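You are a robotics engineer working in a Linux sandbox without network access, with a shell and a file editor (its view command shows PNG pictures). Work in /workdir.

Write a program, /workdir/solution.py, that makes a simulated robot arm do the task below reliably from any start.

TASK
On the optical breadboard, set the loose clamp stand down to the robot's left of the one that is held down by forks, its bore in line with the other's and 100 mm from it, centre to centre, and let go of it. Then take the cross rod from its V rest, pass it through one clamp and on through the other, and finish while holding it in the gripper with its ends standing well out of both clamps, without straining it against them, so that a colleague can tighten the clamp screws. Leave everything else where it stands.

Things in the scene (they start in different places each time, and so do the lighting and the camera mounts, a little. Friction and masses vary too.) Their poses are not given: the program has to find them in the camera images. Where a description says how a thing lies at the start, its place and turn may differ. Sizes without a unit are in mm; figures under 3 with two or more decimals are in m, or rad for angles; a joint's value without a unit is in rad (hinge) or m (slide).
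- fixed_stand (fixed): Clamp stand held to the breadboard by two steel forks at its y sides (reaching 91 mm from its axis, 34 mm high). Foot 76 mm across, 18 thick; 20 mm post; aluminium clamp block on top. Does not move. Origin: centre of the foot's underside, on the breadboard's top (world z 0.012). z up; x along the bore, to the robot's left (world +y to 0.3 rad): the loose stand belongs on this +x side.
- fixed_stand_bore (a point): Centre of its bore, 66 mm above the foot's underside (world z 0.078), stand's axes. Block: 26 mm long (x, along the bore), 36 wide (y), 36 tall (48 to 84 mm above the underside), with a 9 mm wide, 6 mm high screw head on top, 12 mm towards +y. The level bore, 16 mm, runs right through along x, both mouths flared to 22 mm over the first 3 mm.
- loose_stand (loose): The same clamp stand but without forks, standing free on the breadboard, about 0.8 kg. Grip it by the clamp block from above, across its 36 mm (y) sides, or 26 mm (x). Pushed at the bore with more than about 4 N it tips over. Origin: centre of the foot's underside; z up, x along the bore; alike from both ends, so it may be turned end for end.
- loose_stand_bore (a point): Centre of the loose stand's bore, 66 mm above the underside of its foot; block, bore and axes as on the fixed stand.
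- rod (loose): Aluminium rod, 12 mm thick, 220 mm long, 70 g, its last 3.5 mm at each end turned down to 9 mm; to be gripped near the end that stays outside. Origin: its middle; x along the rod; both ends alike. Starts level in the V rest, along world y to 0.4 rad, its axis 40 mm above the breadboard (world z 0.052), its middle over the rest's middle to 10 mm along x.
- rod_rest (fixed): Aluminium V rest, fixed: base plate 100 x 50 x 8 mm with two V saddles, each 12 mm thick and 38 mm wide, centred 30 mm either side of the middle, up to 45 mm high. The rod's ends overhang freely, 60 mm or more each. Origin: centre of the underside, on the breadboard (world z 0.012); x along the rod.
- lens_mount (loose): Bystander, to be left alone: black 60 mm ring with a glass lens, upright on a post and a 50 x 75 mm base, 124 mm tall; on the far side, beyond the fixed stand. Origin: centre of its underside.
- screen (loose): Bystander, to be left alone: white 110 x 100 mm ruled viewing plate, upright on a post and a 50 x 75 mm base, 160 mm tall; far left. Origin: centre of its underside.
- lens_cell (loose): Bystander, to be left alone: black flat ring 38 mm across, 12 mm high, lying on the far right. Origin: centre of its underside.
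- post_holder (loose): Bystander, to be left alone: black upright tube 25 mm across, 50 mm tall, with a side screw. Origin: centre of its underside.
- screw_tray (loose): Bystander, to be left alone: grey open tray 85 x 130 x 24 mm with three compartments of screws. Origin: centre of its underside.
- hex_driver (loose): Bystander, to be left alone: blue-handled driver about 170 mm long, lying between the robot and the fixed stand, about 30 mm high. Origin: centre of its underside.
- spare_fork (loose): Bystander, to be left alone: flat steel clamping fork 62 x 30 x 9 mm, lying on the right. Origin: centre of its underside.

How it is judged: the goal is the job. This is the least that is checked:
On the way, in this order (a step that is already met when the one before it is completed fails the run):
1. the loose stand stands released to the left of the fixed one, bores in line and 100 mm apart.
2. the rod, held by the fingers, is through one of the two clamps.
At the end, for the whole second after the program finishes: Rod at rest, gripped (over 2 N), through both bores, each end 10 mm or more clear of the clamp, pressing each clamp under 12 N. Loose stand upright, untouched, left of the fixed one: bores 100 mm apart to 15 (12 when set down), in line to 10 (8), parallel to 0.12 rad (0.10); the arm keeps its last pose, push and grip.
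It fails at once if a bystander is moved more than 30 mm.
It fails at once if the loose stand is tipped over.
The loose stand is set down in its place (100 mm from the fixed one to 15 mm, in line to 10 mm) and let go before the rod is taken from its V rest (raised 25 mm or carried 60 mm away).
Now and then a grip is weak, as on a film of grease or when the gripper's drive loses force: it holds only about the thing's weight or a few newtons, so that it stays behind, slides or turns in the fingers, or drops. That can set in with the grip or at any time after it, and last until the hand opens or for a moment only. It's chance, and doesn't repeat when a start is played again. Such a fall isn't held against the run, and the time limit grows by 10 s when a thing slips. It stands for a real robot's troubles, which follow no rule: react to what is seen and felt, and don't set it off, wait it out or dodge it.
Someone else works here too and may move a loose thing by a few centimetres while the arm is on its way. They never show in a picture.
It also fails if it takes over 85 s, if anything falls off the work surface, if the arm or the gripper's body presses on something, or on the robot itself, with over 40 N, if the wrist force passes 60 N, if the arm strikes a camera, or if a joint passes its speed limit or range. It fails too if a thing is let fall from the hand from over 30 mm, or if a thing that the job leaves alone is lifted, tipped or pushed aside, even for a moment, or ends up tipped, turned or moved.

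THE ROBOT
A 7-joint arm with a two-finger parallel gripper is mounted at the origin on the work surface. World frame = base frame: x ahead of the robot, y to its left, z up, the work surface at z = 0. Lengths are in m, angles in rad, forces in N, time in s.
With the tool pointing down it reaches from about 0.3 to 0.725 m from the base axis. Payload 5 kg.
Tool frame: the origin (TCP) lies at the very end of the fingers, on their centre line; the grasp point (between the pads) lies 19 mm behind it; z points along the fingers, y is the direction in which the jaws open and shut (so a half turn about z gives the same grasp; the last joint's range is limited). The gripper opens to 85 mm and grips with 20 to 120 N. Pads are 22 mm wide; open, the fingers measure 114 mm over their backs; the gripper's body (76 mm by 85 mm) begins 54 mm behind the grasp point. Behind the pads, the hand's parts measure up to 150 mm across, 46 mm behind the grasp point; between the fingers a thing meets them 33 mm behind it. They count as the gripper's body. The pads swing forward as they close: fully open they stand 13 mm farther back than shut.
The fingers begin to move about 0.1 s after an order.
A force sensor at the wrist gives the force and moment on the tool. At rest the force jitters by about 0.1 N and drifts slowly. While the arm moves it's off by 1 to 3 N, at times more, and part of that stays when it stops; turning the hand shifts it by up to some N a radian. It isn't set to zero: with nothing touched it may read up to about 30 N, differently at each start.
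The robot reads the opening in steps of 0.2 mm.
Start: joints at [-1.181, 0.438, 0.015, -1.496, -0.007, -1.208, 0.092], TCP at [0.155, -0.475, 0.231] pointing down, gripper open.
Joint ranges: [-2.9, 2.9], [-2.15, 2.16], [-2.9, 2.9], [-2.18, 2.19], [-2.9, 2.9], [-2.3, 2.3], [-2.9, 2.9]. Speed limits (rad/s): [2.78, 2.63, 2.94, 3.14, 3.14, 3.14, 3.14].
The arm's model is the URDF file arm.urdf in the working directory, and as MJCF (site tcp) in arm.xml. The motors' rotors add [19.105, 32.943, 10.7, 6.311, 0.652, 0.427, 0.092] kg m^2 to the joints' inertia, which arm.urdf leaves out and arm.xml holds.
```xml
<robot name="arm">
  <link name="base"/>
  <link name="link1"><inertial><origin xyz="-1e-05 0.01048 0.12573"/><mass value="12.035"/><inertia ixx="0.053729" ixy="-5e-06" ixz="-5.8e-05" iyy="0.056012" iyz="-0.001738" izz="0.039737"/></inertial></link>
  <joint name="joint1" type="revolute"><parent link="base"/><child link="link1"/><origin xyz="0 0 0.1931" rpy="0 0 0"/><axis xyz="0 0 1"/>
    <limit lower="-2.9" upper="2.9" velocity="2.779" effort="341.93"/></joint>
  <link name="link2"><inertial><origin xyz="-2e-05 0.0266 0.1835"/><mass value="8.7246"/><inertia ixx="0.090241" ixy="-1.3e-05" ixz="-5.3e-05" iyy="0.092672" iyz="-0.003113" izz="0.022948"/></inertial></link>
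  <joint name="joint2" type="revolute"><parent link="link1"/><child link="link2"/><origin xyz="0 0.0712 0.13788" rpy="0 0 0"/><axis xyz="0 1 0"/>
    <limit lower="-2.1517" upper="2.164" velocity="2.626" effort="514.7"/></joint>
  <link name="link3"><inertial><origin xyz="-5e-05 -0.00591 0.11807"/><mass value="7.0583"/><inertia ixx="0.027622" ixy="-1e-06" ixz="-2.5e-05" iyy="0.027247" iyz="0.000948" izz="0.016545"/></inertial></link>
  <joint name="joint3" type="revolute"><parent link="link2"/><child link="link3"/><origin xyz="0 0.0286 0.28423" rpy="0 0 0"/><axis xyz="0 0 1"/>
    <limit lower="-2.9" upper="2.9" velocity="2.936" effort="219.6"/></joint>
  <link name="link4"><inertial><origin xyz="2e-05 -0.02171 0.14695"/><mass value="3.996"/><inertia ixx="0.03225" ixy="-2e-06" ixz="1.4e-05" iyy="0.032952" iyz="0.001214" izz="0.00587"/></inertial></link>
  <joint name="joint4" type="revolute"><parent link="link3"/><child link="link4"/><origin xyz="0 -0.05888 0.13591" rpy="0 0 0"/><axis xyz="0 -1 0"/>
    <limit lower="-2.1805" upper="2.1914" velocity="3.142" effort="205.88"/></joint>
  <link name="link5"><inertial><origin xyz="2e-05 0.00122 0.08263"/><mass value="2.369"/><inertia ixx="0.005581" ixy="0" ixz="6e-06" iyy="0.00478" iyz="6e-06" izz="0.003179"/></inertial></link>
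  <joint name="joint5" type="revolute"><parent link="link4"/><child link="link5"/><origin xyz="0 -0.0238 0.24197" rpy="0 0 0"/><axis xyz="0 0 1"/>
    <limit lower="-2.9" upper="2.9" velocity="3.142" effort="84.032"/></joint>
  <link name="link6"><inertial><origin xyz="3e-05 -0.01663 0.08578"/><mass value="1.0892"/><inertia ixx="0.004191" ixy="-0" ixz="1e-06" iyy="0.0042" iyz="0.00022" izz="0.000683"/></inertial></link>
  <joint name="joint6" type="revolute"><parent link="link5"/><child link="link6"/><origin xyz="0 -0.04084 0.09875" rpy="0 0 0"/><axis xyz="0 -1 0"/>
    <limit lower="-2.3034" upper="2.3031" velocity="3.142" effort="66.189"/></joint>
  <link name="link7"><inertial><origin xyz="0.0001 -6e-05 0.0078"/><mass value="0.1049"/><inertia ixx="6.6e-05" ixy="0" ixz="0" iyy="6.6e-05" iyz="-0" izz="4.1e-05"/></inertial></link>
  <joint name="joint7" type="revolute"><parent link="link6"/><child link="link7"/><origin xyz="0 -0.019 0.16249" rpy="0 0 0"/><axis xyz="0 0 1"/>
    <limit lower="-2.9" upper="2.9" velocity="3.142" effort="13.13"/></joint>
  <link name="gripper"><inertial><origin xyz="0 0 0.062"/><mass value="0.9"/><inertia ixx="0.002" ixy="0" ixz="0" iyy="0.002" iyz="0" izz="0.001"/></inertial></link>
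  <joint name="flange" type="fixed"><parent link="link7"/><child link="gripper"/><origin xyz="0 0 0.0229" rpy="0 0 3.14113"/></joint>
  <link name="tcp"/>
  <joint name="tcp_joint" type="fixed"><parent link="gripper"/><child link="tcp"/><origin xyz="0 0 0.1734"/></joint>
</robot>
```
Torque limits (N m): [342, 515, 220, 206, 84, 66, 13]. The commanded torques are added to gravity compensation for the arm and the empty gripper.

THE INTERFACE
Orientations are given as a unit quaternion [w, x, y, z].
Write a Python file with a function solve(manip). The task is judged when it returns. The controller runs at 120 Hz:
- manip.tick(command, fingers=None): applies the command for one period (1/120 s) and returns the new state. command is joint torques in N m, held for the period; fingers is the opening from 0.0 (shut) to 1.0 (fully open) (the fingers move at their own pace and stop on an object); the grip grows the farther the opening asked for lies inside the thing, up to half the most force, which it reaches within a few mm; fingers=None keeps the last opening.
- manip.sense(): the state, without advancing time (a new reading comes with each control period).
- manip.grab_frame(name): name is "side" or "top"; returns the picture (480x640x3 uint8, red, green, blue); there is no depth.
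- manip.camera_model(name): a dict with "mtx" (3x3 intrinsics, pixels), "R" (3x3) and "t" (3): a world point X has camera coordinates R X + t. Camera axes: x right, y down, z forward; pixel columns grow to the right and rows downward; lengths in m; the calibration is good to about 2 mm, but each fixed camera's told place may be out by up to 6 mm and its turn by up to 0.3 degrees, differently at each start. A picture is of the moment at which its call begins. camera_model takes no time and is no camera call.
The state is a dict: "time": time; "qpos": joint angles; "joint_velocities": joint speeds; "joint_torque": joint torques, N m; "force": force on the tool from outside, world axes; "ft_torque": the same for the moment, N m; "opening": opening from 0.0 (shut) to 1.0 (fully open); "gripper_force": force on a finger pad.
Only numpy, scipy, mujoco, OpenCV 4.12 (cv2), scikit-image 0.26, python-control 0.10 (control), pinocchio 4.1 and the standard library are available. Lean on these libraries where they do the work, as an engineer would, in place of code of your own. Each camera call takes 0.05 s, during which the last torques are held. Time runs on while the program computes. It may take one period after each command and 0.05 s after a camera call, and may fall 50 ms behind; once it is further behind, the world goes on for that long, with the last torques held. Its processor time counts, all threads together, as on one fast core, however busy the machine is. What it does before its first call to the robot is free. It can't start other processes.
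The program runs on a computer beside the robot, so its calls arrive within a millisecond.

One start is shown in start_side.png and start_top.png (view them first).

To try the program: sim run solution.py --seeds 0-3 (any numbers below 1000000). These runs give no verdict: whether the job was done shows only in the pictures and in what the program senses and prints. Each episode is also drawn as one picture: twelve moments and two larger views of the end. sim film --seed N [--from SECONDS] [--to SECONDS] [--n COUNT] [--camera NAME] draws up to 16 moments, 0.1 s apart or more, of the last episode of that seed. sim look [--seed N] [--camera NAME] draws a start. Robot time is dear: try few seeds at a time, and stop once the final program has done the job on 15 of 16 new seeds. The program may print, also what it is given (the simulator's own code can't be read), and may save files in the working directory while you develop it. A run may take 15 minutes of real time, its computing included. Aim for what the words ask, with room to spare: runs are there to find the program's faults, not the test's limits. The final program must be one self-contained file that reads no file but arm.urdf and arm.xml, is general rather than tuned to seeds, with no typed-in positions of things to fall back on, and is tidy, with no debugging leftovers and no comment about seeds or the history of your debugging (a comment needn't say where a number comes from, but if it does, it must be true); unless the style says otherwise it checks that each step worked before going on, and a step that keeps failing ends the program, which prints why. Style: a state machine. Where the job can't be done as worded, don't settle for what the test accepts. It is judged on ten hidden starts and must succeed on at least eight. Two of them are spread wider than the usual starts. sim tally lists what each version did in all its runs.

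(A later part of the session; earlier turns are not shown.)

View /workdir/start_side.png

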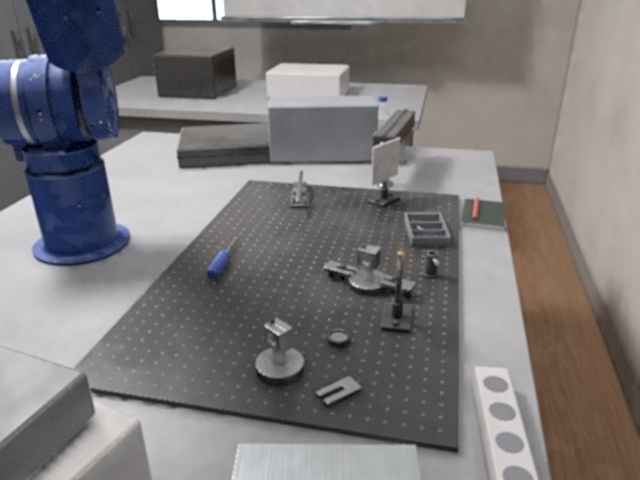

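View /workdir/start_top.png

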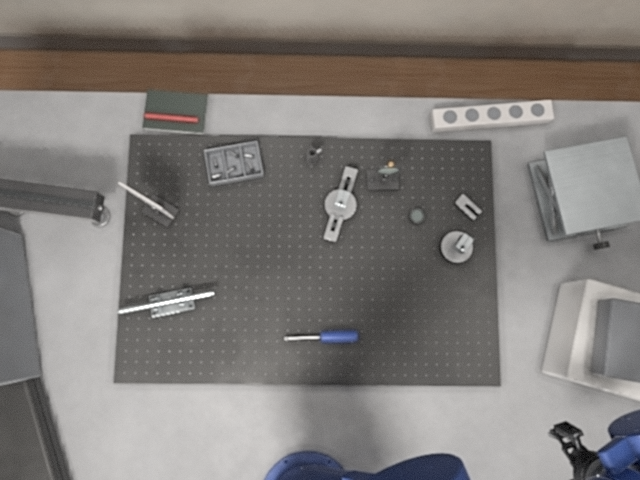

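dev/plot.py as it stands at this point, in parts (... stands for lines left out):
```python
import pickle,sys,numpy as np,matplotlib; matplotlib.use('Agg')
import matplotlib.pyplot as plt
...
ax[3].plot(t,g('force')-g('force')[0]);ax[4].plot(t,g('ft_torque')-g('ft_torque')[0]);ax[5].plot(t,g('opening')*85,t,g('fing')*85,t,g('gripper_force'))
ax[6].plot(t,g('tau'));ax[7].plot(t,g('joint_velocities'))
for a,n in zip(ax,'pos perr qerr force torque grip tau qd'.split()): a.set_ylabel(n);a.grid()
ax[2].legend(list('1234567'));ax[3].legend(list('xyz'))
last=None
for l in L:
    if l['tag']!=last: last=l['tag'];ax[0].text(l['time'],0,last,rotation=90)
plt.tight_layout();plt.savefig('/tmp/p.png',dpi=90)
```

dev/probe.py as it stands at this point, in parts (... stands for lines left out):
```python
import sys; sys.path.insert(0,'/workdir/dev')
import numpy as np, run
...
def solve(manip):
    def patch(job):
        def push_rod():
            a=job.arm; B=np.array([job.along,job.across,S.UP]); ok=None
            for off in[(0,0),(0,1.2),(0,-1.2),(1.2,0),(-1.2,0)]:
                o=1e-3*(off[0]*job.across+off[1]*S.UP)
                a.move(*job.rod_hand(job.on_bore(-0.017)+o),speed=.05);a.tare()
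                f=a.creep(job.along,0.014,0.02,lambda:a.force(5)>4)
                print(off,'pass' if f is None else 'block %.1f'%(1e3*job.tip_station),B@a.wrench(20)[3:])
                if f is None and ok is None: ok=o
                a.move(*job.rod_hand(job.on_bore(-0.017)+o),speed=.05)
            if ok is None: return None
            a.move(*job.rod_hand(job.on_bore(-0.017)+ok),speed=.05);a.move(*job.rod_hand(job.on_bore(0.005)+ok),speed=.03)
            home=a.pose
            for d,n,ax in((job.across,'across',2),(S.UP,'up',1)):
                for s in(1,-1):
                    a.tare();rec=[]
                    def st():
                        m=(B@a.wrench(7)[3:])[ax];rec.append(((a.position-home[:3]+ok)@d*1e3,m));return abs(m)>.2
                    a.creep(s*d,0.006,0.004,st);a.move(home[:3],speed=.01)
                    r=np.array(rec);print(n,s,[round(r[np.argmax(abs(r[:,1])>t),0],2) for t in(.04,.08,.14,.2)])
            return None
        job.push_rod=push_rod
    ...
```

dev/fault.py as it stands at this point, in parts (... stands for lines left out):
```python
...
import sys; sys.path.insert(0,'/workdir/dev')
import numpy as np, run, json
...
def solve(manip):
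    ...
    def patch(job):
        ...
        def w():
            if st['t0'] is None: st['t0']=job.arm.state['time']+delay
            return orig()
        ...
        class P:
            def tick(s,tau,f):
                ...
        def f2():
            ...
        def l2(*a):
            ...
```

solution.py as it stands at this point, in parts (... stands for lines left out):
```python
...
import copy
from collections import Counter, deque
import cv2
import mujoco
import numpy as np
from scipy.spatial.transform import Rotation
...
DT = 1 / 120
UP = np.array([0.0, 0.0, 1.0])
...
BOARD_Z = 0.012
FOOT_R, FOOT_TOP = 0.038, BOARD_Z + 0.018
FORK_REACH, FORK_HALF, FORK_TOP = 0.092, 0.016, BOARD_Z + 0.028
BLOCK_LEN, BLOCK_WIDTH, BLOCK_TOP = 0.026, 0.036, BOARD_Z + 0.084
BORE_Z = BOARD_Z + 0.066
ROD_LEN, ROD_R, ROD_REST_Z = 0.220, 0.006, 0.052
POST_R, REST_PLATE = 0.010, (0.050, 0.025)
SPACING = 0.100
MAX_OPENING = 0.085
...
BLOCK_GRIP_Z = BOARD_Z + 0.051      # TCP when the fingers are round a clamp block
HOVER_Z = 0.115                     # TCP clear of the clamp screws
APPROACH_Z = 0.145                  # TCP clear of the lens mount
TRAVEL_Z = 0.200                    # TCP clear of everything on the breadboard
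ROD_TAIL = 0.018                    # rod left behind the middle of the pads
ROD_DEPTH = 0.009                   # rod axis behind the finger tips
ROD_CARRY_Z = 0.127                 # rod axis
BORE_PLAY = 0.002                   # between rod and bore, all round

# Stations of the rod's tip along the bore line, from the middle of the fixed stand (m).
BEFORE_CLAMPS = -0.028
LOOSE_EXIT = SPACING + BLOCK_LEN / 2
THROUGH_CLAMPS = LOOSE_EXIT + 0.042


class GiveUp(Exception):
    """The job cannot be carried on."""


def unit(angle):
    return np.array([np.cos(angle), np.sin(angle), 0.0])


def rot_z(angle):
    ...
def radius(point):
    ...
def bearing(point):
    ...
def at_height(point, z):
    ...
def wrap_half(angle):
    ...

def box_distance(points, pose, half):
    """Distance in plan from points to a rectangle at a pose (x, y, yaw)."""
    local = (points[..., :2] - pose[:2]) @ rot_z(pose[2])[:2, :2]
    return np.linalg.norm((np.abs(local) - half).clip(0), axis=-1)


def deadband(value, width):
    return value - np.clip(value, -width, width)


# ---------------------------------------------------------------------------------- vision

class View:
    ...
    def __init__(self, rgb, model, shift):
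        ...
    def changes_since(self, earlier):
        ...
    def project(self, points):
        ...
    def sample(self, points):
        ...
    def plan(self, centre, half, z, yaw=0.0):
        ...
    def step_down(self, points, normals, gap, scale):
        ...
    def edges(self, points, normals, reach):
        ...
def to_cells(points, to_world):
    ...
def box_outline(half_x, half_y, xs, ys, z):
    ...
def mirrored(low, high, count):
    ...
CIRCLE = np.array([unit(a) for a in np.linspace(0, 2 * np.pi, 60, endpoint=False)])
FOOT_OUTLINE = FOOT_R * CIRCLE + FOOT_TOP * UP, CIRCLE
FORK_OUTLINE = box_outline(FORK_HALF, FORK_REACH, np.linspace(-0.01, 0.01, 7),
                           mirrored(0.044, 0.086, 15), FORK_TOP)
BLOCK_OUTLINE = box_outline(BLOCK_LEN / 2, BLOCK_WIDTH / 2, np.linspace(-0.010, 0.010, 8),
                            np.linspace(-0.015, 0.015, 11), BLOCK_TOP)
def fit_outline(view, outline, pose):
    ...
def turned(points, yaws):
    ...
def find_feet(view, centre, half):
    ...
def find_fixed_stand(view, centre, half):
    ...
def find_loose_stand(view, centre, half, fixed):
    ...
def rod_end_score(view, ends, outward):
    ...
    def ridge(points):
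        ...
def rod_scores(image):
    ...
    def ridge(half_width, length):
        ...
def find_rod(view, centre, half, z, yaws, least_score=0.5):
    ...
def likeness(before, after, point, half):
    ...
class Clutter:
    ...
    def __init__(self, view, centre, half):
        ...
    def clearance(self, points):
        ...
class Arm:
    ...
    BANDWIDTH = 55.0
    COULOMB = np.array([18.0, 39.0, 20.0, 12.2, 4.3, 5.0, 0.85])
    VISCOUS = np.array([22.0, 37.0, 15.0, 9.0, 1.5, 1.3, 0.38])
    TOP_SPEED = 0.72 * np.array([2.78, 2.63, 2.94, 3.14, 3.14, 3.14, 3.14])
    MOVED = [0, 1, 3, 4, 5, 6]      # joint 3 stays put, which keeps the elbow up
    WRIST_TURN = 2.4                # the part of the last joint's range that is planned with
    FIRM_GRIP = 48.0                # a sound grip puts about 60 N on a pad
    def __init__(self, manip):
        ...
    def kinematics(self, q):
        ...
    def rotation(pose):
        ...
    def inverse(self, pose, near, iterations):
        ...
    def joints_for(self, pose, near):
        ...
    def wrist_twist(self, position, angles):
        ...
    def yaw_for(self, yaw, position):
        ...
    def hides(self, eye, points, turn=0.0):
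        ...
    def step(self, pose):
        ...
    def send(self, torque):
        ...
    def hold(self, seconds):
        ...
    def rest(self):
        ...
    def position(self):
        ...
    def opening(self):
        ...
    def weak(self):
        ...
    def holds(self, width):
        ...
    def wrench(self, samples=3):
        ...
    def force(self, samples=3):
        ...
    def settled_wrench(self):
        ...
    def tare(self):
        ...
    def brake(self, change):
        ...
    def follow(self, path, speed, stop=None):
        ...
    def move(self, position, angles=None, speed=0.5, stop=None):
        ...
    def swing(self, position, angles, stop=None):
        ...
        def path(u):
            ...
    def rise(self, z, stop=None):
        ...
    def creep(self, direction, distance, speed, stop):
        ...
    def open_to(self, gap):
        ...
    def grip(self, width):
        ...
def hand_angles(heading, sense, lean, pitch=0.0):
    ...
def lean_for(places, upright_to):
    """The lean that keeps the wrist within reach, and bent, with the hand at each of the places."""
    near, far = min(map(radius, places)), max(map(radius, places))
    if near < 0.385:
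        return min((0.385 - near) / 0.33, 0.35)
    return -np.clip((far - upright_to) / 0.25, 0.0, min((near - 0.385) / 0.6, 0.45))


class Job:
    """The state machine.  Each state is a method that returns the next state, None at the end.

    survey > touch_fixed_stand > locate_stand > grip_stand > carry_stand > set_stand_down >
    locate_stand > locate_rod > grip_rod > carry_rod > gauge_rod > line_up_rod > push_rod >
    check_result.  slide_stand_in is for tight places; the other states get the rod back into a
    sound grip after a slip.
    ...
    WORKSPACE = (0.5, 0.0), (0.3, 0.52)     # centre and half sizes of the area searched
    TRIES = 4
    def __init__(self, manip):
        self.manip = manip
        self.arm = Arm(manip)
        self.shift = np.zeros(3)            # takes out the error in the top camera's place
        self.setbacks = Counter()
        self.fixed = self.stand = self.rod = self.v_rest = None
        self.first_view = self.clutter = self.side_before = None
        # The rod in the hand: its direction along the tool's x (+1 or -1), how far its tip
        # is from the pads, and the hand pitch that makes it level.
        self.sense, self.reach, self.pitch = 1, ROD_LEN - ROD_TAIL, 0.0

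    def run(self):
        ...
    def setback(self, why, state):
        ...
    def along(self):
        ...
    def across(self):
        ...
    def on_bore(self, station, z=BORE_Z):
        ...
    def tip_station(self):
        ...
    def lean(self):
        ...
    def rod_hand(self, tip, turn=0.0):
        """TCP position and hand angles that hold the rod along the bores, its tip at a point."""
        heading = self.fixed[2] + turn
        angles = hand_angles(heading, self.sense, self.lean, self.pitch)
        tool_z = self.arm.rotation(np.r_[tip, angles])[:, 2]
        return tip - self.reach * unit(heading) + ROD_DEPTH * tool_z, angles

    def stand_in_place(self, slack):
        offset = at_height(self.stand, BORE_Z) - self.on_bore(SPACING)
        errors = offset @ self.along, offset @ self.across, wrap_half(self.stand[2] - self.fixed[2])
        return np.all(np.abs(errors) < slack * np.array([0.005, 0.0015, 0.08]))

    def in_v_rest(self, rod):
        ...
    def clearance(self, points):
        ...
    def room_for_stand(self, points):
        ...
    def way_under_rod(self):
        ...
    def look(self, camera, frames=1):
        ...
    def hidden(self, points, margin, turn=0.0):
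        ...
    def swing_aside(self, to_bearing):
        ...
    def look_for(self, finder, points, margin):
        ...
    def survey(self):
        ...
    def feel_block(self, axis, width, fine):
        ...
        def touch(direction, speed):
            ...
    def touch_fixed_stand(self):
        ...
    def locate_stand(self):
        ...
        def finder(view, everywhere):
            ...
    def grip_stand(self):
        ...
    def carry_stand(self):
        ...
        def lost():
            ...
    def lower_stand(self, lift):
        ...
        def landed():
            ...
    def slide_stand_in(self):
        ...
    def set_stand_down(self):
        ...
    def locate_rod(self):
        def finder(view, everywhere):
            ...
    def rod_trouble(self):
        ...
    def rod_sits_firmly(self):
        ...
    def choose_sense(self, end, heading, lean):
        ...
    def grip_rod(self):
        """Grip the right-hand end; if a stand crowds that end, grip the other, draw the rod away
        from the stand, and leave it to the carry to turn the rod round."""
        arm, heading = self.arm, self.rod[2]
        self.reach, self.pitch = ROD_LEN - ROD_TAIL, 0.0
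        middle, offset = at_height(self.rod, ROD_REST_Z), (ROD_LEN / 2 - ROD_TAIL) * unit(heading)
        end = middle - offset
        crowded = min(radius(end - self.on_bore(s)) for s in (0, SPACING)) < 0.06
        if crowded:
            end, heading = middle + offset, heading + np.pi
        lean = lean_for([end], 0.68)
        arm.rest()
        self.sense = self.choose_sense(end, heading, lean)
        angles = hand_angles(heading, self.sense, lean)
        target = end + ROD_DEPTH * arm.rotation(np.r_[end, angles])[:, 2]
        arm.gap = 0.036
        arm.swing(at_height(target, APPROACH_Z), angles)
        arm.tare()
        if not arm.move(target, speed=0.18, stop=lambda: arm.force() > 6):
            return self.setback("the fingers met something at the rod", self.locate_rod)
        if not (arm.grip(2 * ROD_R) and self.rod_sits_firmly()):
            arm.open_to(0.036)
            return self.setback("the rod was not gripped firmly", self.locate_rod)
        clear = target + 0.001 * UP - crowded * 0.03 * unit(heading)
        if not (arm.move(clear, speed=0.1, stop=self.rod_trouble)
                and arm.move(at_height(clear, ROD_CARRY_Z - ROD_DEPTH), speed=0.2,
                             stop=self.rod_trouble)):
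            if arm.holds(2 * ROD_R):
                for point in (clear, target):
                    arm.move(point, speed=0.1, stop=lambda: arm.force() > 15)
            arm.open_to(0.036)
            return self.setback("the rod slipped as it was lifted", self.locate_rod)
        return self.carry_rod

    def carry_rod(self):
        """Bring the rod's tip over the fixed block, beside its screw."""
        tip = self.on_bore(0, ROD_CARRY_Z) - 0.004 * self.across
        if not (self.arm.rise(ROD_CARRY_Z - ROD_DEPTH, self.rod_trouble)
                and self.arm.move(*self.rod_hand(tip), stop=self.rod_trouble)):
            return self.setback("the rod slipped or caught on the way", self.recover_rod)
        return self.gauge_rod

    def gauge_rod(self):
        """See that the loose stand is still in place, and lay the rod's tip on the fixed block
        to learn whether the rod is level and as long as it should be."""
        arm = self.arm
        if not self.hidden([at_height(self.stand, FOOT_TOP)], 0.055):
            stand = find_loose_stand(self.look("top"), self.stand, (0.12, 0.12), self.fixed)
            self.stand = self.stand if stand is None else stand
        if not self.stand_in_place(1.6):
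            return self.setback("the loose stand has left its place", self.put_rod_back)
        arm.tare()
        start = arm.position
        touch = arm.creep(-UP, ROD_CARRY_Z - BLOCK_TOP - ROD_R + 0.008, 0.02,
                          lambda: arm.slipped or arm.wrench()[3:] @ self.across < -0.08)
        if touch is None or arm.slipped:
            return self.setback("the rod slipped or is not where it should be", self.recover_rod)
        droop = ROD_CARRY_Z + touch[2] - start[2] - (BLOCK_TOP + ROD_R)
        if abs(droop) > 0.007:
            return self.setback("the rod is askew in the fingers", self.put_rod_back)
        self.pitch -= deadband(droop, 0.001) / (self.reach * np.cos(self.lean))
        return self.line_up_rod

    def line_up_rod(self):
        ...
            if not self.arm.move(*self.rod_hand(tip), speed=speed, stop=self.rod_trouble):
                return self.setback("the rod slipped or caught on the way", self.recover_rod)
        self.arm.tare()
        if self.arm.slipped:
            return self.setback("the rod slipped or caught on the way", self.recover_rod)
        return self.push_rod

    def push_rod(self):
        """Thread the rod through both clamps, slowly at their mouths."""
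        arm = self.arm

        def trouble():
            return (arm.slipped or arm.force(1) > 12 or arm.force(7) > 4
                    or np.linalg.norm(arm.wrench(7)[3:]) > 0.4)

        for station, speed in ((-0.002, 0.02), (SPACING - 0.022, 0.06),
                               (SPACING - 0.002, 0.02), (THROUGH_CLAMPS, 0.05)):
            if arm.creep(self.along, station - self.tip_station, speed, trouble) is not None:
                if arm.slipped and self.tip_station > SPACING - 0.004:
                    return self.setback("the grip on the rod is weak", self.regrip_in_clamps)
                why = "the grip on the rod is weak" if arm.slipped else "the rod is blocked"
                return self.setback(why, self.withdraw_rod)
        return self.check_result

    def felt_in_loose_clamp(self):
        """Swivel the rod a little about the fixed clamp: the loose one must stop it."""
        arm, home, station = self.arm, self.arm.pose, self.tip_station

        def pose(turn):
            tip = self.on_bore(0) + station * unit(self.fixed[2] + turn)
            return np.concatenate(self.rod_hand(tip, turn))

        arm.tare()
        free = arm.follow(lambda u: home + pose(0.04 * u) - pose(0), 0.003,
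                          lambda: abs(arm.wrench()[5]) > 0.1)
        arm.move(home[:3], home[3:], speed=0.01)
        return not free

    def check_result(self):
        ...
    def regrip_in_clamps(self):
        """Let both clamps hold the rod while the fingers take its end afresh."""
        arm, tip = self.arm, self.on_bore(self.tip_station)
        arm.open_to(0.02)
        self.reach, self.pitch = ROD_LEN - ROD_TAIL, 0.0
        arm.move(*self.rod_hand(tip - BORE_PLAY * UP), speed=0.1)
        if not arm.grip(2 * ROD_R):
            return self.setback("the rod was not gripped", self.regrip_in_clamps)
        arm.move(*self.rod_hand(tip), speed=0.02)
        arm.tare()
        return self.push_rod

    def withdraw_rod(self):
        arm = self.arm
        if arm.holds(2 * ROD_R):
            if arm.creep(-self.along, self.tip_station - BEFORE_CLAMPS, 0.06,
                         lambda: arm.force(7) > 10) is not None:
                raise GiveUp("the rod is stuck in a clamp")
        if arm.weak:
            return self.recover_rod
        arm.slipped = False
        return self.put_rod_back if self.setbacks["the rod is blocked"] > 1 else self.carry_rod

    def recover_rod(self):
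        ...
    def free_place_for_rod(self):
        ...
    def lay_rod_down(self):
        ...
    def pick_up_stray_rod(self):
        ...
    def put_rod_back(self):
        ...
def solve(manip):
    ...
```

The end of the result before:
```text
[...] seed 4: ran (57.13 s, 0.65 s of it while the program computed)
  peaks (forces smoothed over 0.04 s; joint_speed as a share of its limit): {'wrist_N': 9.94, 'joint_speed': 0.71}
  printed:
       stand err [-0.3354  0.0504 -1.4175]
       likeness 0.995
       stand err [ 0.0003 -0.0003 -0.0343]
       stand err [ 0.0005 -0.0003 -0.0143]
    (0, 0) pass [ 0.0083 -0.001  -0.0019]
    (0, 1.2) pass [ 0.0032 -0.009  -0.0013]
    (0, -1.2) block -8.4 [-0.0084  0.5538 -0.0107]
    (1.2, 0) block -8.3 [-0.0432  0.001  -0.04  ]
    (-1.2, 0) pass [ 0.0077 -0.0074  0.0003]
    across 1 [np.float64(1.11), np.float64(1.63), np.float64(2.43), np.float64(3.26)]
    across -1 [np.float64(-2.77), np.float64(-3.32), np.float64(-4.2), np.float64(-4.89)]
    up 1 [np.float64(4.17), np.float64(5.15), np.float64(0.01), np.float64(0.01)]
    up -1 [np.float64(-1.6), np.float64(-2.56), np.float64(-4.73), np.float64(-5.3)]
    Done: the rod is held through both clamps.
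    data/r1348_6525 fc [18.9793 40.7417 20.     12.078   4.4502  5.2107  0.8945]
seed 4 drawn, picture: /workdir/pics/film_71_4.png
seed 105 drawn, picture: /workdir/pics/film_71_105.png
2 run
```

```bash
cd /workdir; cat > /tmp/g.py <<'E'
import pickle,numpy as np,glob,os,matplotlib;matplotlib.use('Agg');import matplotlib.pyplot as plt
fig,ax=plt.subplots(3,2,figsize=(18,17));ax=ax.ravel()
def load(f):
    A=pickle.load(open(f,'rb'));fixed=pickle.load(open(f[:-3]+'fr','rb'))[3];al=np.array([np.cos(fixed[2]),np.sin(fixed[2]),0]);return A,np.array([al,np.cross([0,0,1],al),[0,0,1]]),fixed
for i,f in enumerate(('data/r8699_6445.pkl','data/r1348_6525.pkl')):
    A,B,fixed=load(f);L=[l for l in A if l['tag']=='push_rod']
    P=np.array([B@(l['pc']-[*fixed[:2],.078]) for l in L])*1e3;M=np.array([B@l['ft_torque'] for l in L]);k=P[:,0]+202>4.5;P=P[k];M=M[k]
    ax[i].plot(P[:,1],M[:,2],'.-',ms=2,lw=.4);ax[2+i].plot(P[:,2],M[:,1],'.-',ms=2,lw=.4)
for j,f in enumerate(sorted(glob.glob('data/r*.pkl'),key=os.path.getmtime)[-9:]):
    A,B,fixed=load(f);L=[l for l in A if l['tag']=='gauge_rod']
    if not L: continue
    t=np.array([l['time'] for l in L]);g=np.where(np.diff(t)>1)[0];L=L[:g[0]] if len(g) else L
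    z=np.array([l['pc'][2] for l in L]);M=np.array([B@(l['ft_torque']-l['zero'][3:]) for l in L]);z0=.127 if z[0]>.115 else .122
    h=(z0+z-z[0]-.102)*1e3;k=h<8;ax[4+j%2].plot(h[k],M[k,1],'.-',lw=.5,label=f)
for a in ax:a.grid()
ax[4].legend();ax[5].legend();plt.tight_layout();plt.savefig('/tmp/p.png',dpi=90)
E
python /tmp/g.py
```

View /tmp/p.png

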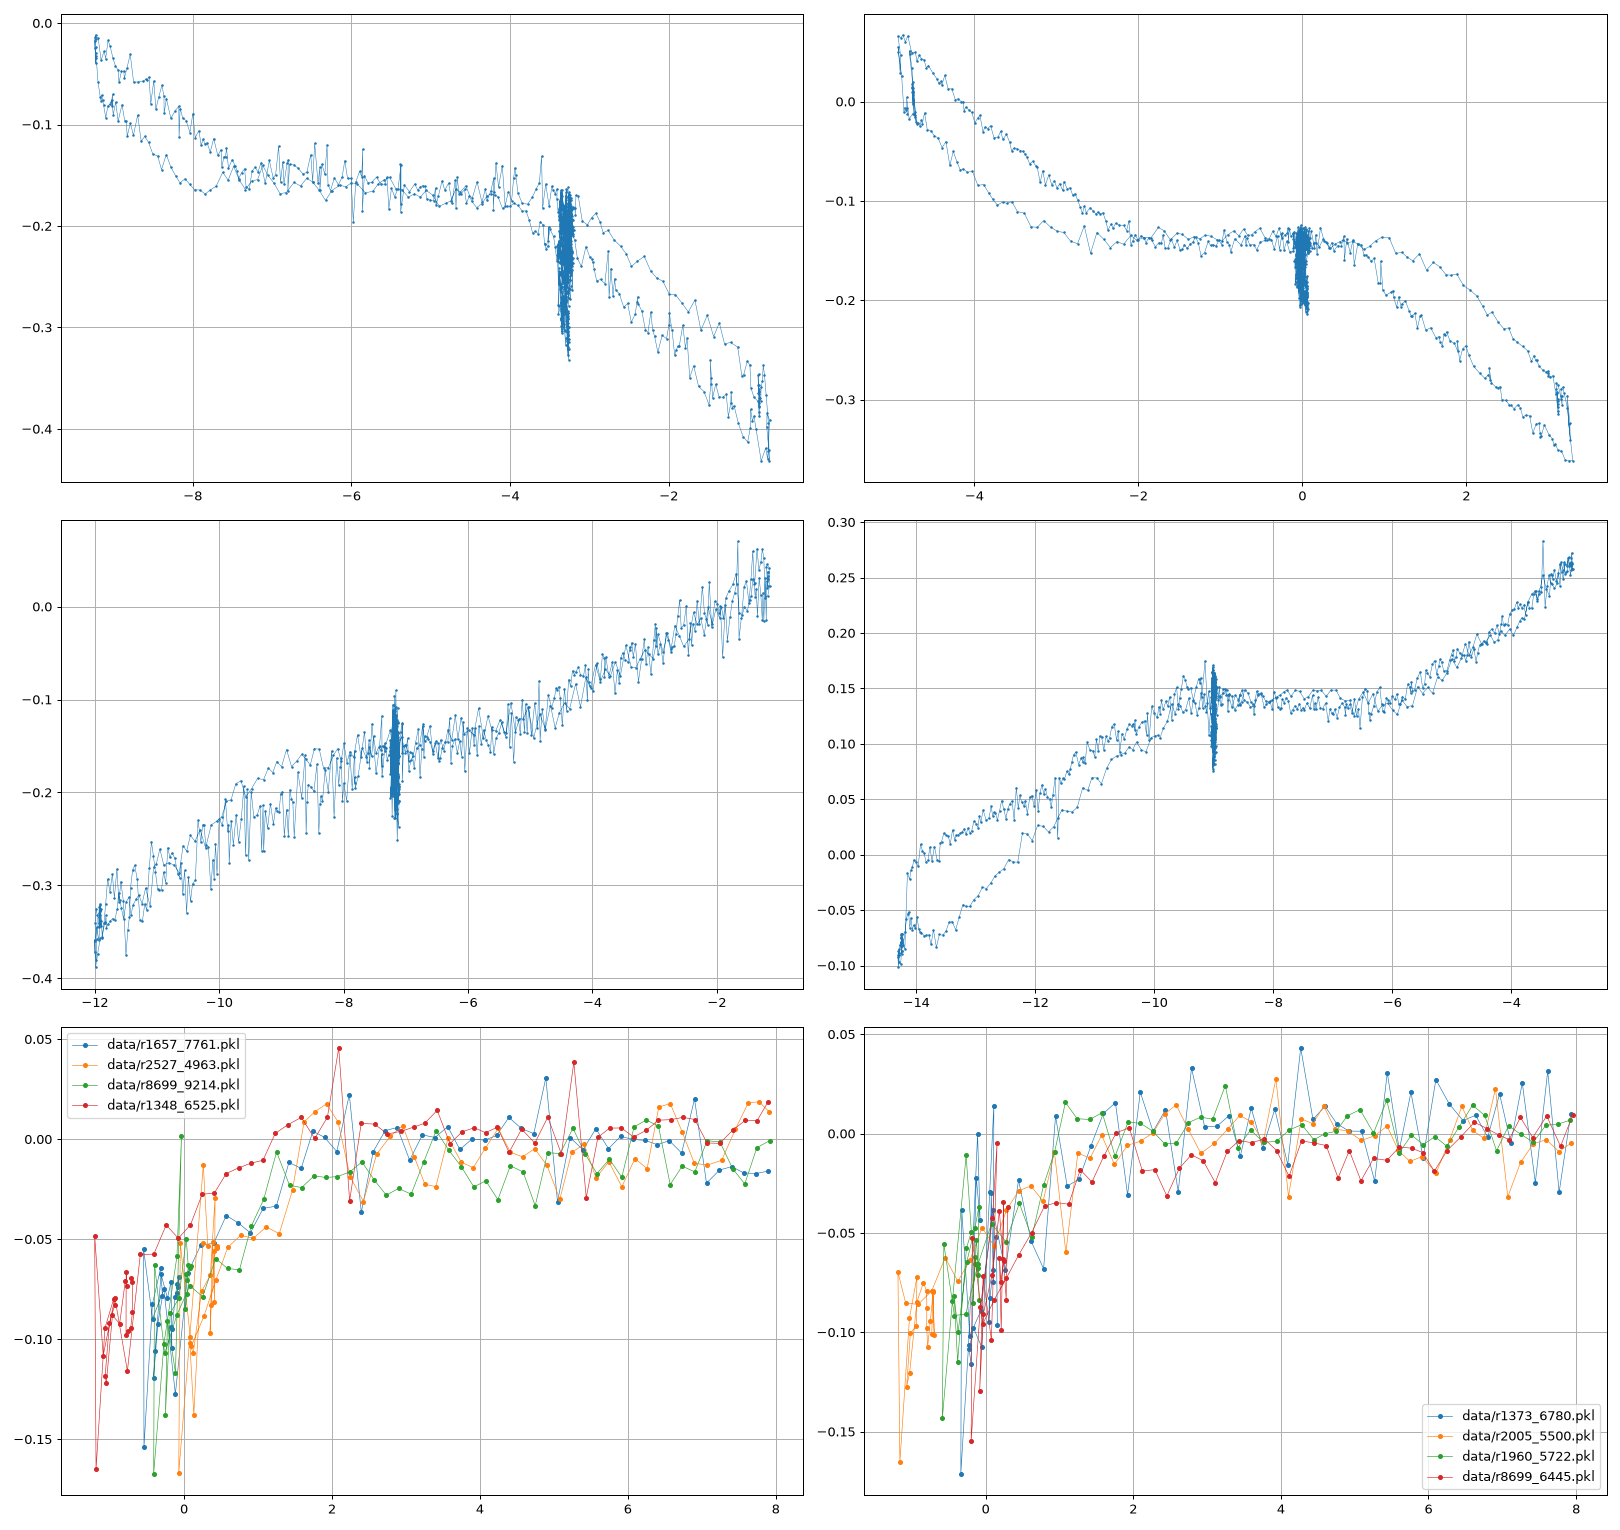

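```bash
cd /workdir; python - <<'E'
s=open('solution.py').read()
def rep(a,b,n=1):
    global s
    assert s.count(a)==n,a
    s=s.replace(a,b)
rep('''THROUGH_CLAMPS = LOOSE_EXIT + 0.042
''','''THROUGH_CLAMPS = LOOSE_EXIT + 0.042

# Successive steps (across, up) that take the tip round a bore's mouth where it catches (m).
NUDGES = (0.0, 0.0015), (-0.0015, -0.0015), (0.003, 0.0), (-0.0015, -0.0015)
''')
rep('''def deadband(''','''def knee(x, y):
    """The x at which y turns from level to rising, by least squares."""
    knees = np.arange(x[0], x[-2], 0.00005)
    return knees[np.argmax([np.corrcoef((x - k).clip(0), y)[0, 1] for k in knees])]


def deadband(''')
rep('''        # is from the pads, and the hand pitch that makes it level.
        self.sense, self.reach, self.pitch = 1, ROD_LEN - ROD_TAIL, 0.0
''','''        # is from the pads, and the hand's pitch and extra yaw that make up for its sag and skew.
        self.sense, self.reach, self.pitch, self.skew = 1, ROD_LEN - ROD_TAIL, 0.0, 0.0
        self.nudges = []
''')
rep("self.reach, self.pitch = ROD_LEN - ROD_TAIL, 0.0","self.reach, self.pitch, self.skew = ROD_LEN - ROD_TAIL, 0.0, 0.0",2)
rep("hand_angles(heading, self.sense, self.lean, self.pitch)","hand_angles(heading + self.skew, self.sense, self.lean, self.pitch)")
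rep('''    def stand_in_place(''','''    def aim(self, across, up):
        """From now on turn the hand so that the rod's tip lies that much farther across and up."""
        self.pitch -= up / (self.reach * np.cos(self.lean))
        self.skew += (across + up * np.tan(self.lean)) / self.reach

    def stand_in_place(''')
a=s.index("    def gauge_rod(");b=s.index("    def push_rod(")
s=s[:a]+'''    def lead_tip(self, *points):
        """Take the rod's tip through the points; False on a slip or a knock."""
        return all(self.arm.move(*self.rod_hand(point), speed=0.18, stop=self.rod_trouble)
                   for point in points)

    def feel_with_tip(self, direction, gap, speed):
        """Move the rod's tip onto a face that should be gap away.  Returns by how much too soon
        it touched, or None.  The rod is springy in the pads, so the touch is put where the
        moment began to rise."""
        arm, axis, record = self.arm, np.cross(direction, self.along), []
        arm.tare()
        start = arm.position

        def bent():
            record.append(((arm.position - start) @ direction, arm.wrench(1)[3:] @ axis))
            return arm.slipped or arm.wrench(3)[3:] @ axis > 0.12

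        if arm.creep(direction, gap + 0.009, speed, bent) is None or arm.slipped:
            return None
        travel, moment = np.array(record[-50:]).T
        if len(record) < 20:
            return gap
        arm.rest()
        return gap - knee(travel, moment)

    def gauge_rod(self):
        """See that the loose stand is still in place, then touch the fixed block's top and side
        with the rod's tip to learn exactly where that tip is, and line it up with the bores."""
        lost = "the rod slipped or is not where it should be"
        if not self.hidden([at_height(self.stand, FOOT_TOP)], 0.055):
            stand = find_loose_stand(self.look("top"), self.stand, (0.12, 0.12), self.fixed)
            self.stand = self.stand if stand is None else stand
        if not self.stand_in_place(1.6):
            return self.setback("the loose stand has left its place", self.put_rod_back)
        sag = self.feel_with_tip(-UP, ROD_CARRY_Z - BLOCK_TOP - ROD_R, 0.02)
        if sag is None:
            return self.setback(lost, self.recover_rod)
        if abs(sag) > 0.008:
            return self.setback("the rod is askew in the fingers", self.put_rod_back)
        self.aim(0.0, sag)
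        gap, above = 0.005, self.on_bore(0, BLOCK_TOP + ROD_R + 0.01)
        aside = (BLOCK_WIDTH / 2 + ROD_R + gap) * self.across
        if not self.lead_tip(above - 0.004 * self.across, above + aside, self.on_bore(0) + aside):
            return self.setback(lost, self.recover_rod)
        skew = self.feel_with_tip(-self.across, gap, 0.012)
        if skew is None or abs(skew) > 0.004:
            return self.setback(lost, self.recover_rod)
        self.aim(skew, 0.0)
        before = self.on_bore(BEFORE_CLAMPS)
        if not self.lead_tip(self.on_bore(0) + aside, before + aside, before):
            return self.setback(lost, self.recover_rod)
        self.arm.tare()
        self.nudges = list(NUDGES)
        return self.setback(lost, self.recover_rod) if self.arm.slipped else self.push_rod

'''+s[b:]
rep('''        travel, moment = np.array(record[-50:]).T
        if len(record) < 20:
            return gap
        arm.rest()
        return gap - knee(travel, moment)
''','''        if len(record) < 20:
            return gap
        arm.rest()
        return gap - knee(*np.array(record[-60:]).T)
''')
rep('''                if arm.slipped and self.tip_station > SPACING - 0.004:
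                    return self.setback("the grip on the rod is weak", self.regrip_in_clamps)
                why = "the grip on the rod is weak" if arm.slipped else "the rod is blocked"
                return self.setback(why, self.withdraw_rod)
        return self.check_result
''','''                if not arm.slipped:
                    return self.nudge_rod
                in_both = self.tip_station > SPACING - 0.004
                return self.setback("the grip on the rod is weak",
                                    self.regrip_in_clamps if in_both else self.withdraw_rod)
        return self.check_result

    def nudge_rod(self):
        """The rod has caught: back off and try with the tip a little to one side."""
        if not self.nudges:
            return self.setback("the rod is blocked", self.withdraw_rod)
        back = self.on_bore(self.tip_station - 0.005)
        self.arm.move(*self.rod_hand(back), speed=0.04)
        self.aim(*self.nudges.pop(0))
        self.arm.move(*self.rod_hand(back), speed=0.04)
        self.arm.hold(0.1)
        return self.push_rod
''')
rep('''        return self.put_rod_back if self.setbacks["the rod is blocked"] > 1 else self.carry_rod
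''','''        return self.put_rod_back if self.setbacks["the rod is blocked"] > 1 else self.carry_rod
''')
rep("pose(0.04 * u) - pose(0), 0.003","pose(0.06 * u) - pose(0), 0.0035")
rep("carry_rod > gauge_rod > line_up_rod > push_rod >\n    check_result.  slide_stand_in is for tight places; the other states get the rod back into a\n    sound grip after a slip.",
    "carry_rod > gauge_rod > push_rod > check_result.\n    slide_stand_in is for tight places and nudge_rod for a rod that catches; the other states\n    get the rod back into a sound grip after a slip.")
open('solution.py','w').write(s)
s=open('dev/run.py').read()
s=s.replace("    if patch:","""    ft=job.feel_with_tip
    def f3(*a):
        r=ft(*a);print('   gauge mm',r and round(r*1e3,2));return r
    job.feel_with_tip=f3
    if patch:""")
open('dev/run.py','w').write(s)
s=open('dev/probe.py').read()
s=s.replace("[(0,0),(0,1.2),(0,-1.2),(1.2,0),(-1.2,0)]","[(0,0),(0,1.5),(0,-1.5),(1.5,0),(-1.5,0)]")
s=s.replace("            if ok is None: return None\n","            job.push_rod=orig;a.move(*job.rod_hand(job.on_bore(-0.02)),speed=.05);a.tare();job.aim(*INJ);a.move(*job.rod_hand(job.on_bore(-0.02)),speed=.05);return orig\n")
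s=s.replace("        def push_rod():","        orig=job.push_rod;INJ=(-0.0028,0)\n        def push_rod():")
open('dev/probe.py','w').write(s)
E
awk 'length>100' solution.py; sim run dev/probe.py --seeds 105,4
```

```text
seed 105: ran (53.78 s, 0.66 s of it while the program computed)
  peaks (forces smoothed over 0.04 s; joint_speed as a share of its limit): {'wrist_N': 10.64, 'joint_speed': 0.71}; upsets: ['loose_stand was moved 29 mm at 1.6 s']
  printed:
      0.0 s  survey
      0.2 s  touch_fixed_stand
     11.9 s  locate_stand
       stand err [-0.3755  0.0684 -0.2732]
     12.7 s  grip_stand
       likeness 0.993
     17.9 s  carry_stand
     19.9 s  set_stand_down
     23.3 s  locate_stand
       stand err [-0.0016 -0.0005  0.0268]
     24.8 s  locate_rod
     25.8 s  grip_rod
     30.6 s  carry_rod
     32.4 s  gauge_rod
       stand err [-0.0016 -0.0004  0.0468]
       gauge mm 1.54
       gauge mm -2.32
     37.5 s  push_rod
    (0, 0) pass [-0.0002 -0.0008  0.0009]
    (0, 1.5) pass [-0.0006  0.0067  0.0095]
    (0, -1.5) pass [ 0.0033 -0.002  -0.0042]
    (1.5, 0) pass [-0.003   0.0062  0.005 ]
    (-1.5, 0) pass [-0.003  -0.0151 -0.0029]
     46.8 s  push_rod
     51.6 s  check_result
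             the rod stands 43 mm out
    Done: the rod is held through both clamps.
    data/r8699_6111 fc [18.2799 41.2945 20.     12.6176  4.5599  5.4329  0.9136]
seed 4: ran (55.29 s, 0.76 s of it while the program computed)
  peaks (forces smoothed over 0.04 s; joint_speed as a share of its limit): {'wrist_N': 9.96, 'joint_speed': 0.71}
  printed:
      0.0 s  survey
      0.2 s  touch_fixed_stand
     11.7 s  locate_stand
       stand err [-0.3353  0.0504 -1.4175]
     12.5 s  grip_stand
       likeness 0.995
     18.5 s  carry_stand
     20.4 s  set_stand_down
     24.0 s  locate_stand
       stand err [ 0.0004 -0.0004 -0.0543]
     25.4 s  locate_rod
     26.5 s  grip_rod
     31.2 s  carry_rod
     32.6 s  gauge_rod
       stand err [ 0.0005 -0.0003 -0.0143]
       gauge mm 1.18
       gauge mm -0.61
     37.5 s  push_rod
    (0, 0) pass [ 0.0097 -0.0176  0.0015]
    (0, 1.5) pass [ 0.004   0.0152 -0.0028]
    (0, -1.5) pass [-0.0041  0.0003 -0.0021]
    (1.5, 0) pass [-0.0024  0.0037 -0.0066]
    (-1.5, 0) pass [ 0.0078 -0.0116 -0.0034]
     46.8 s  push_rod
     51.6 s  check_result
    Done: the rod is held through both clamps.
    data/r1348_6292 fc [18.3888 40.5307 20.     12.9211  4.4256  5.1309  0.8875]
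seed 4 drawn, picture: /workdir/pics/film_73_4.png
seed 105 drawn, picture: /workdir/pics/film_73_105.png
2 run
```

```bash
cd /workdir; python - <<'E'
s=open('solution.py').read()
s=s.replace("gap, above = 0.005, self","gap, above = 0.006, self").replace("abs(skew) > 0.004","abs(skew) > 0.005")
open('solution.py','w').write(s)
s=open('dev/fault.py').read()
s=s.replace("""            if st['t0'] is None: st['t0']""","""            if st['t0'] is None and mask==2:
                job.aim(.0024,-.002);job.arm.move(*job.rod_hand(job.on_bore(-.028)));st['done']=True
            if st['t0'] is None: st['t0']""")
open('dev/fault.py','w').write(s)
E
echo '{"4":["push_rod",99,99,11.85,2],"10":["carry_rod",0.8,99,11.85,1],"7":["carry_rod",0.7,0.3,20,0],"8":["push_rod",2.0,99,11.85,1]}' > dev/fault.json
time sim run dev/fault.py --seeds 4,7,8,10 | grep -v "stand err\|likeness"
```

```text
seed 4: ran (47.81 s, 0.53 s of it while the program computed)
  peaks (forces smoothed over 0.04 s; joint_speed as a share of its limit): {'wrist_N': 11.39, 'joint_speed': 0.71}
  printed:
    FAULT push_rod 99 99 11.85
      0.0 s  survey
      0.2 s  touch_fixed_stand
     11.8 s  locate_stand
       seen [ 0.4707 -0.2087  6.18  ]
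     12.6 s  grip_stand
     18.6 s  carry_stand
     20.4 s  set_stand_down
     24.1 s  locate_stand
       seen [0.605  0.1031 1.28  ]
     25.5 s  locate_rod
       seen [0.4182 0.253  1.5468]
     26.6 s  grip_rod
     31.3 s  carry_rod
     32.6 s  gauge_rod
       gauge mm 1.5
       gauge mm -0.67
     37.8 s  push_rod
     39.1 s  nudge_rod
     39.6 s  push_rod
     40.0 s  nudge_rod
     40.5 s  push_rod
     45.0 s  check_result
    Done: the rod is held through both clamps.
    data/r1348_5421 fc [18.4093 38.9433 20.     12.6753  4.4029  5.1586  0.8946]
seed 7: ran (72.48 s, 1.22 s of it while the program computed)
  peaks (forces smoothed over 0.04 s; joint_speed as a share of its limit): {'wrist_N': 12.62, 'joint_speed': 0.71}
  printed:
    FAULT carry_rod 0.7 0.3 20
      0.0 s  survey
      0.2 s  touch_fixed_stand
     11.9 s  locate_stand
       seen [ 0.3927 -0.3639  4.12  ]
     12.7 s  grip_stand
     18.1 s  carry_stand
     20.6 s  set_stand_down
     24.2 s  locate_stand
       seen [0.517  0.1272 4.56  ]
     25.5 s  locate_rod
       seen [0.4788 0.3243 1.3951]
     26.5 s  grip_rod
     31.1 s  carry_rod
             the rod slipped or caught on the way
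     32.1 s  recover_rod
     32.6 s  locate_rod
       seen [ 0.4484 -0.059   1.3572]
     34.8 s  pick_up_stray_rod
     40.7 s  put_rod_back
     45.8 s  locate_rod
       seen [0.4793 0.3272 1.3945]
     47.4 s  grip_rod
             the rod was not gripped firmly
     51.3 s  locate_rod
       seen [0.4794 0.3272 1.3942]
     52.9 s  grip_rod
     57.5 s  carry_rod
     59.0 s  gauge_rod
       gauge mm 1.09
       gauge mm -0.43
     64.1 s  push_rod
     69.3 s  check_result
    Done: the rod is held through both clamps.
    data/r9376_8263 fc [18.4542 38.9361 20.     12.7385  4.3935  5.0776  0.8852]
seed 8: ran (44.91 s, 0.66 s of it while the program computed)
  peaks (forces smoothed over 0.04 s; joint_speed as a share of its limit): {'wrist_N': 10.71, 'joint_speed': 0.71}; upsets: ['loose_stand was moved 16 mm at 4.4 s']
  printed:
    FAULT push_rod 2.0 99 11.85
      0.0 s  survey
      0.2 s  touch_fixed_stand
     12.0 s  locate_stand
       seen [0.5209 0.2347 2.06  ]
     13.3 s  grip_stand
     18.5 s  carry_stand
     19.6 s  set_stand_down
     22.8 s  locate_stand
       seen [0.5054 0.1247 1.76  ]
     24.1 s  locate_rod
       seen [ 0.3253 -0.3562  1.3707]
     24.3 s  grip_rod
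     30.1 s  carry_rod
     31.5 s  gauge_rod
       gauge mm 1.01
       gauge mm 1.74
     36.4 s  push_rod
     41.6 s  check_result
    Done: the rod is held through both clamps.
    data/r1531_5058 fc [18.9875 39.611  20.     12.8319  4.3077  5.1787  0.8915]
seed 10: ran (72.67 s, 1.2 s of it while the program computed)
  peaks (forces smoothed over 0.04 s; joint_speed as a share of its limit): {'wrist_N': 13.24, 'joint_speed': 0.71}
  printed:
    FAULT carry_rod 0.8 99 11.85
      0.0 s  survey
      0.2 s  touch_fixed_stand
     11.7 s  locate_stand
       seen [ 0.5092 -0.1792  4.02  ]
     12.5 s  grip_stand
     17.4 s  carry_stand
     18.9 s  set_stand_down
     22.5 s  locate_stand
       seen [0.6064 0.0214 4.48  ]
     23.9 s  locate_rod
       seen [0.4314 0.3303 1.438 ]
     24.8 s  grip_rod
     29.7 s  carry_rod
     31.6 s  gauge_rod
       gauge mm None
             the rod slipped or is not where it should be
     33.8 s  recover_rod
     34.0 s  lay_rod_down
       lay from [ 0.5476 -0.2745  0.0841 -1.7841  0.1403  0.    ] to [ 0.4218 -0.2882  0.0841]
     38.7 s  locate_rod
       seen [ 0.4407 -0.1995  1.3552]
     40.6 s  pick_up_stray_rod
     46.3 s  put_rod_back
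     51.3 s  locate_rod
       seen [0.431  0.3273 1.4368]
     52.8 s  grip_rod
     57.3 s  carry_rod
     59.3 s  gauge_rod
       gauge mm 2.0
       gauge mm 0.01
     64.3 s  push_rod
     69.5 s  check_result
    Done: the rod is held through both clamps.
    data/r4165_8294 fc [18.0839 39.7019 20.     12.7155  4.5269  5.1836  0.8822]
seed 4 drawn, picture: /workdir/pics/film_77_4.png
seed 7 drawn, picture: /workdir/pics/film_77_7.png
seed 8 drawn, picture: /workdir/pics/film_77_8.png
seed 10 drawn, picture: /workdir/pics/film_77_10.png
4 run

real	4m8.891s
user	0m0.085s
sys	0m0.052s
```

```bash
cd /workdir; python - <<'E'
import sys,pickle,glob,os; sys.path.insert(0,'/workdir')
from solution import *
class M:
    def sense(s): return dict(qpos=np.array([-1.181,0.438,0.015,-1.496,-0.007,-1.208,0.092]),force=np.zeros(3),ft_torque=np.zeros(3))
a=Arm(M());T=[]
for f in sorted(glob.glob('data/r*.fr'),key=os.path.getmtime)[8:]:
    fr,cams,shift,fixed=pickle.load(open(f,'rb'));L=pickle.load(open(f[:-2]+'pkl','rb'))
    tt=[l['time'] for l in L if l['tag']=='check_result']
    if not tt: continue
    x=[x for x in fr if x[1]=='top' and x[0]>=tt[0]]
    if not x: continue
    im=np.mean([y[2] for y in x[:2]],0).astype('f4');v=View(im,cams['top'],shift)
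    st=np.arange(LOOSE_EXIT+.005,THROUGH_CLAMPS+.025,.0005);sc=rod_end_score(v,at_height(fixed,BORE_Z)+st[:,None]*unit(fixed[2]),unit(fixed[2]))
    print(f,round(sc.max(),2),round((st[sc.argmax()]-LOOSE_EXIT)*1e3))
    p=v.project(at_height(fixed,BORE_Z)+.13*unit(fixed[2]));T.append(cv2.resize(cv2.getRectSubPix(im,(70,50),tuple(p)),None,fx=4,fy=4,interpolation=cv2.INTER_CUBIC).clip(0,255).astype('u1')[...,::-1])
while len(T)%5:T.append(T[0]*0)
cv2.imwrite('/tmp/a.png',np.vstack([np.hstack(T[i:i+5]) for i in range(0,len(T),5)]))
cv2.imwrite('/tmp/b.png',np.vstack([cv2.imread(f'data/{n}.png') for n in('r1531_5058','r9376_8263','r4165_8294')]))
E
```

View /tmp/a.png

View /tmp/b.png

```text
data/r1531_4812.fr 0.92 45
data/r4165_4854.fr 0.78 43
data/r1373_5130.fr 0.95 41
data/r2522_5005.fr 0.48 42
data/r9208_7691.fr 0.85 42
data/r3231_5766.fr 0.78 41
data/r1232_7471.fr 0.43 45
data/r1373_6780.fr 0.91 43
data/r2527_4963.fr 0.7 41
data/r1960_5722.fr 0.65 36
data/r8699_6111.fr 0.68 43
```

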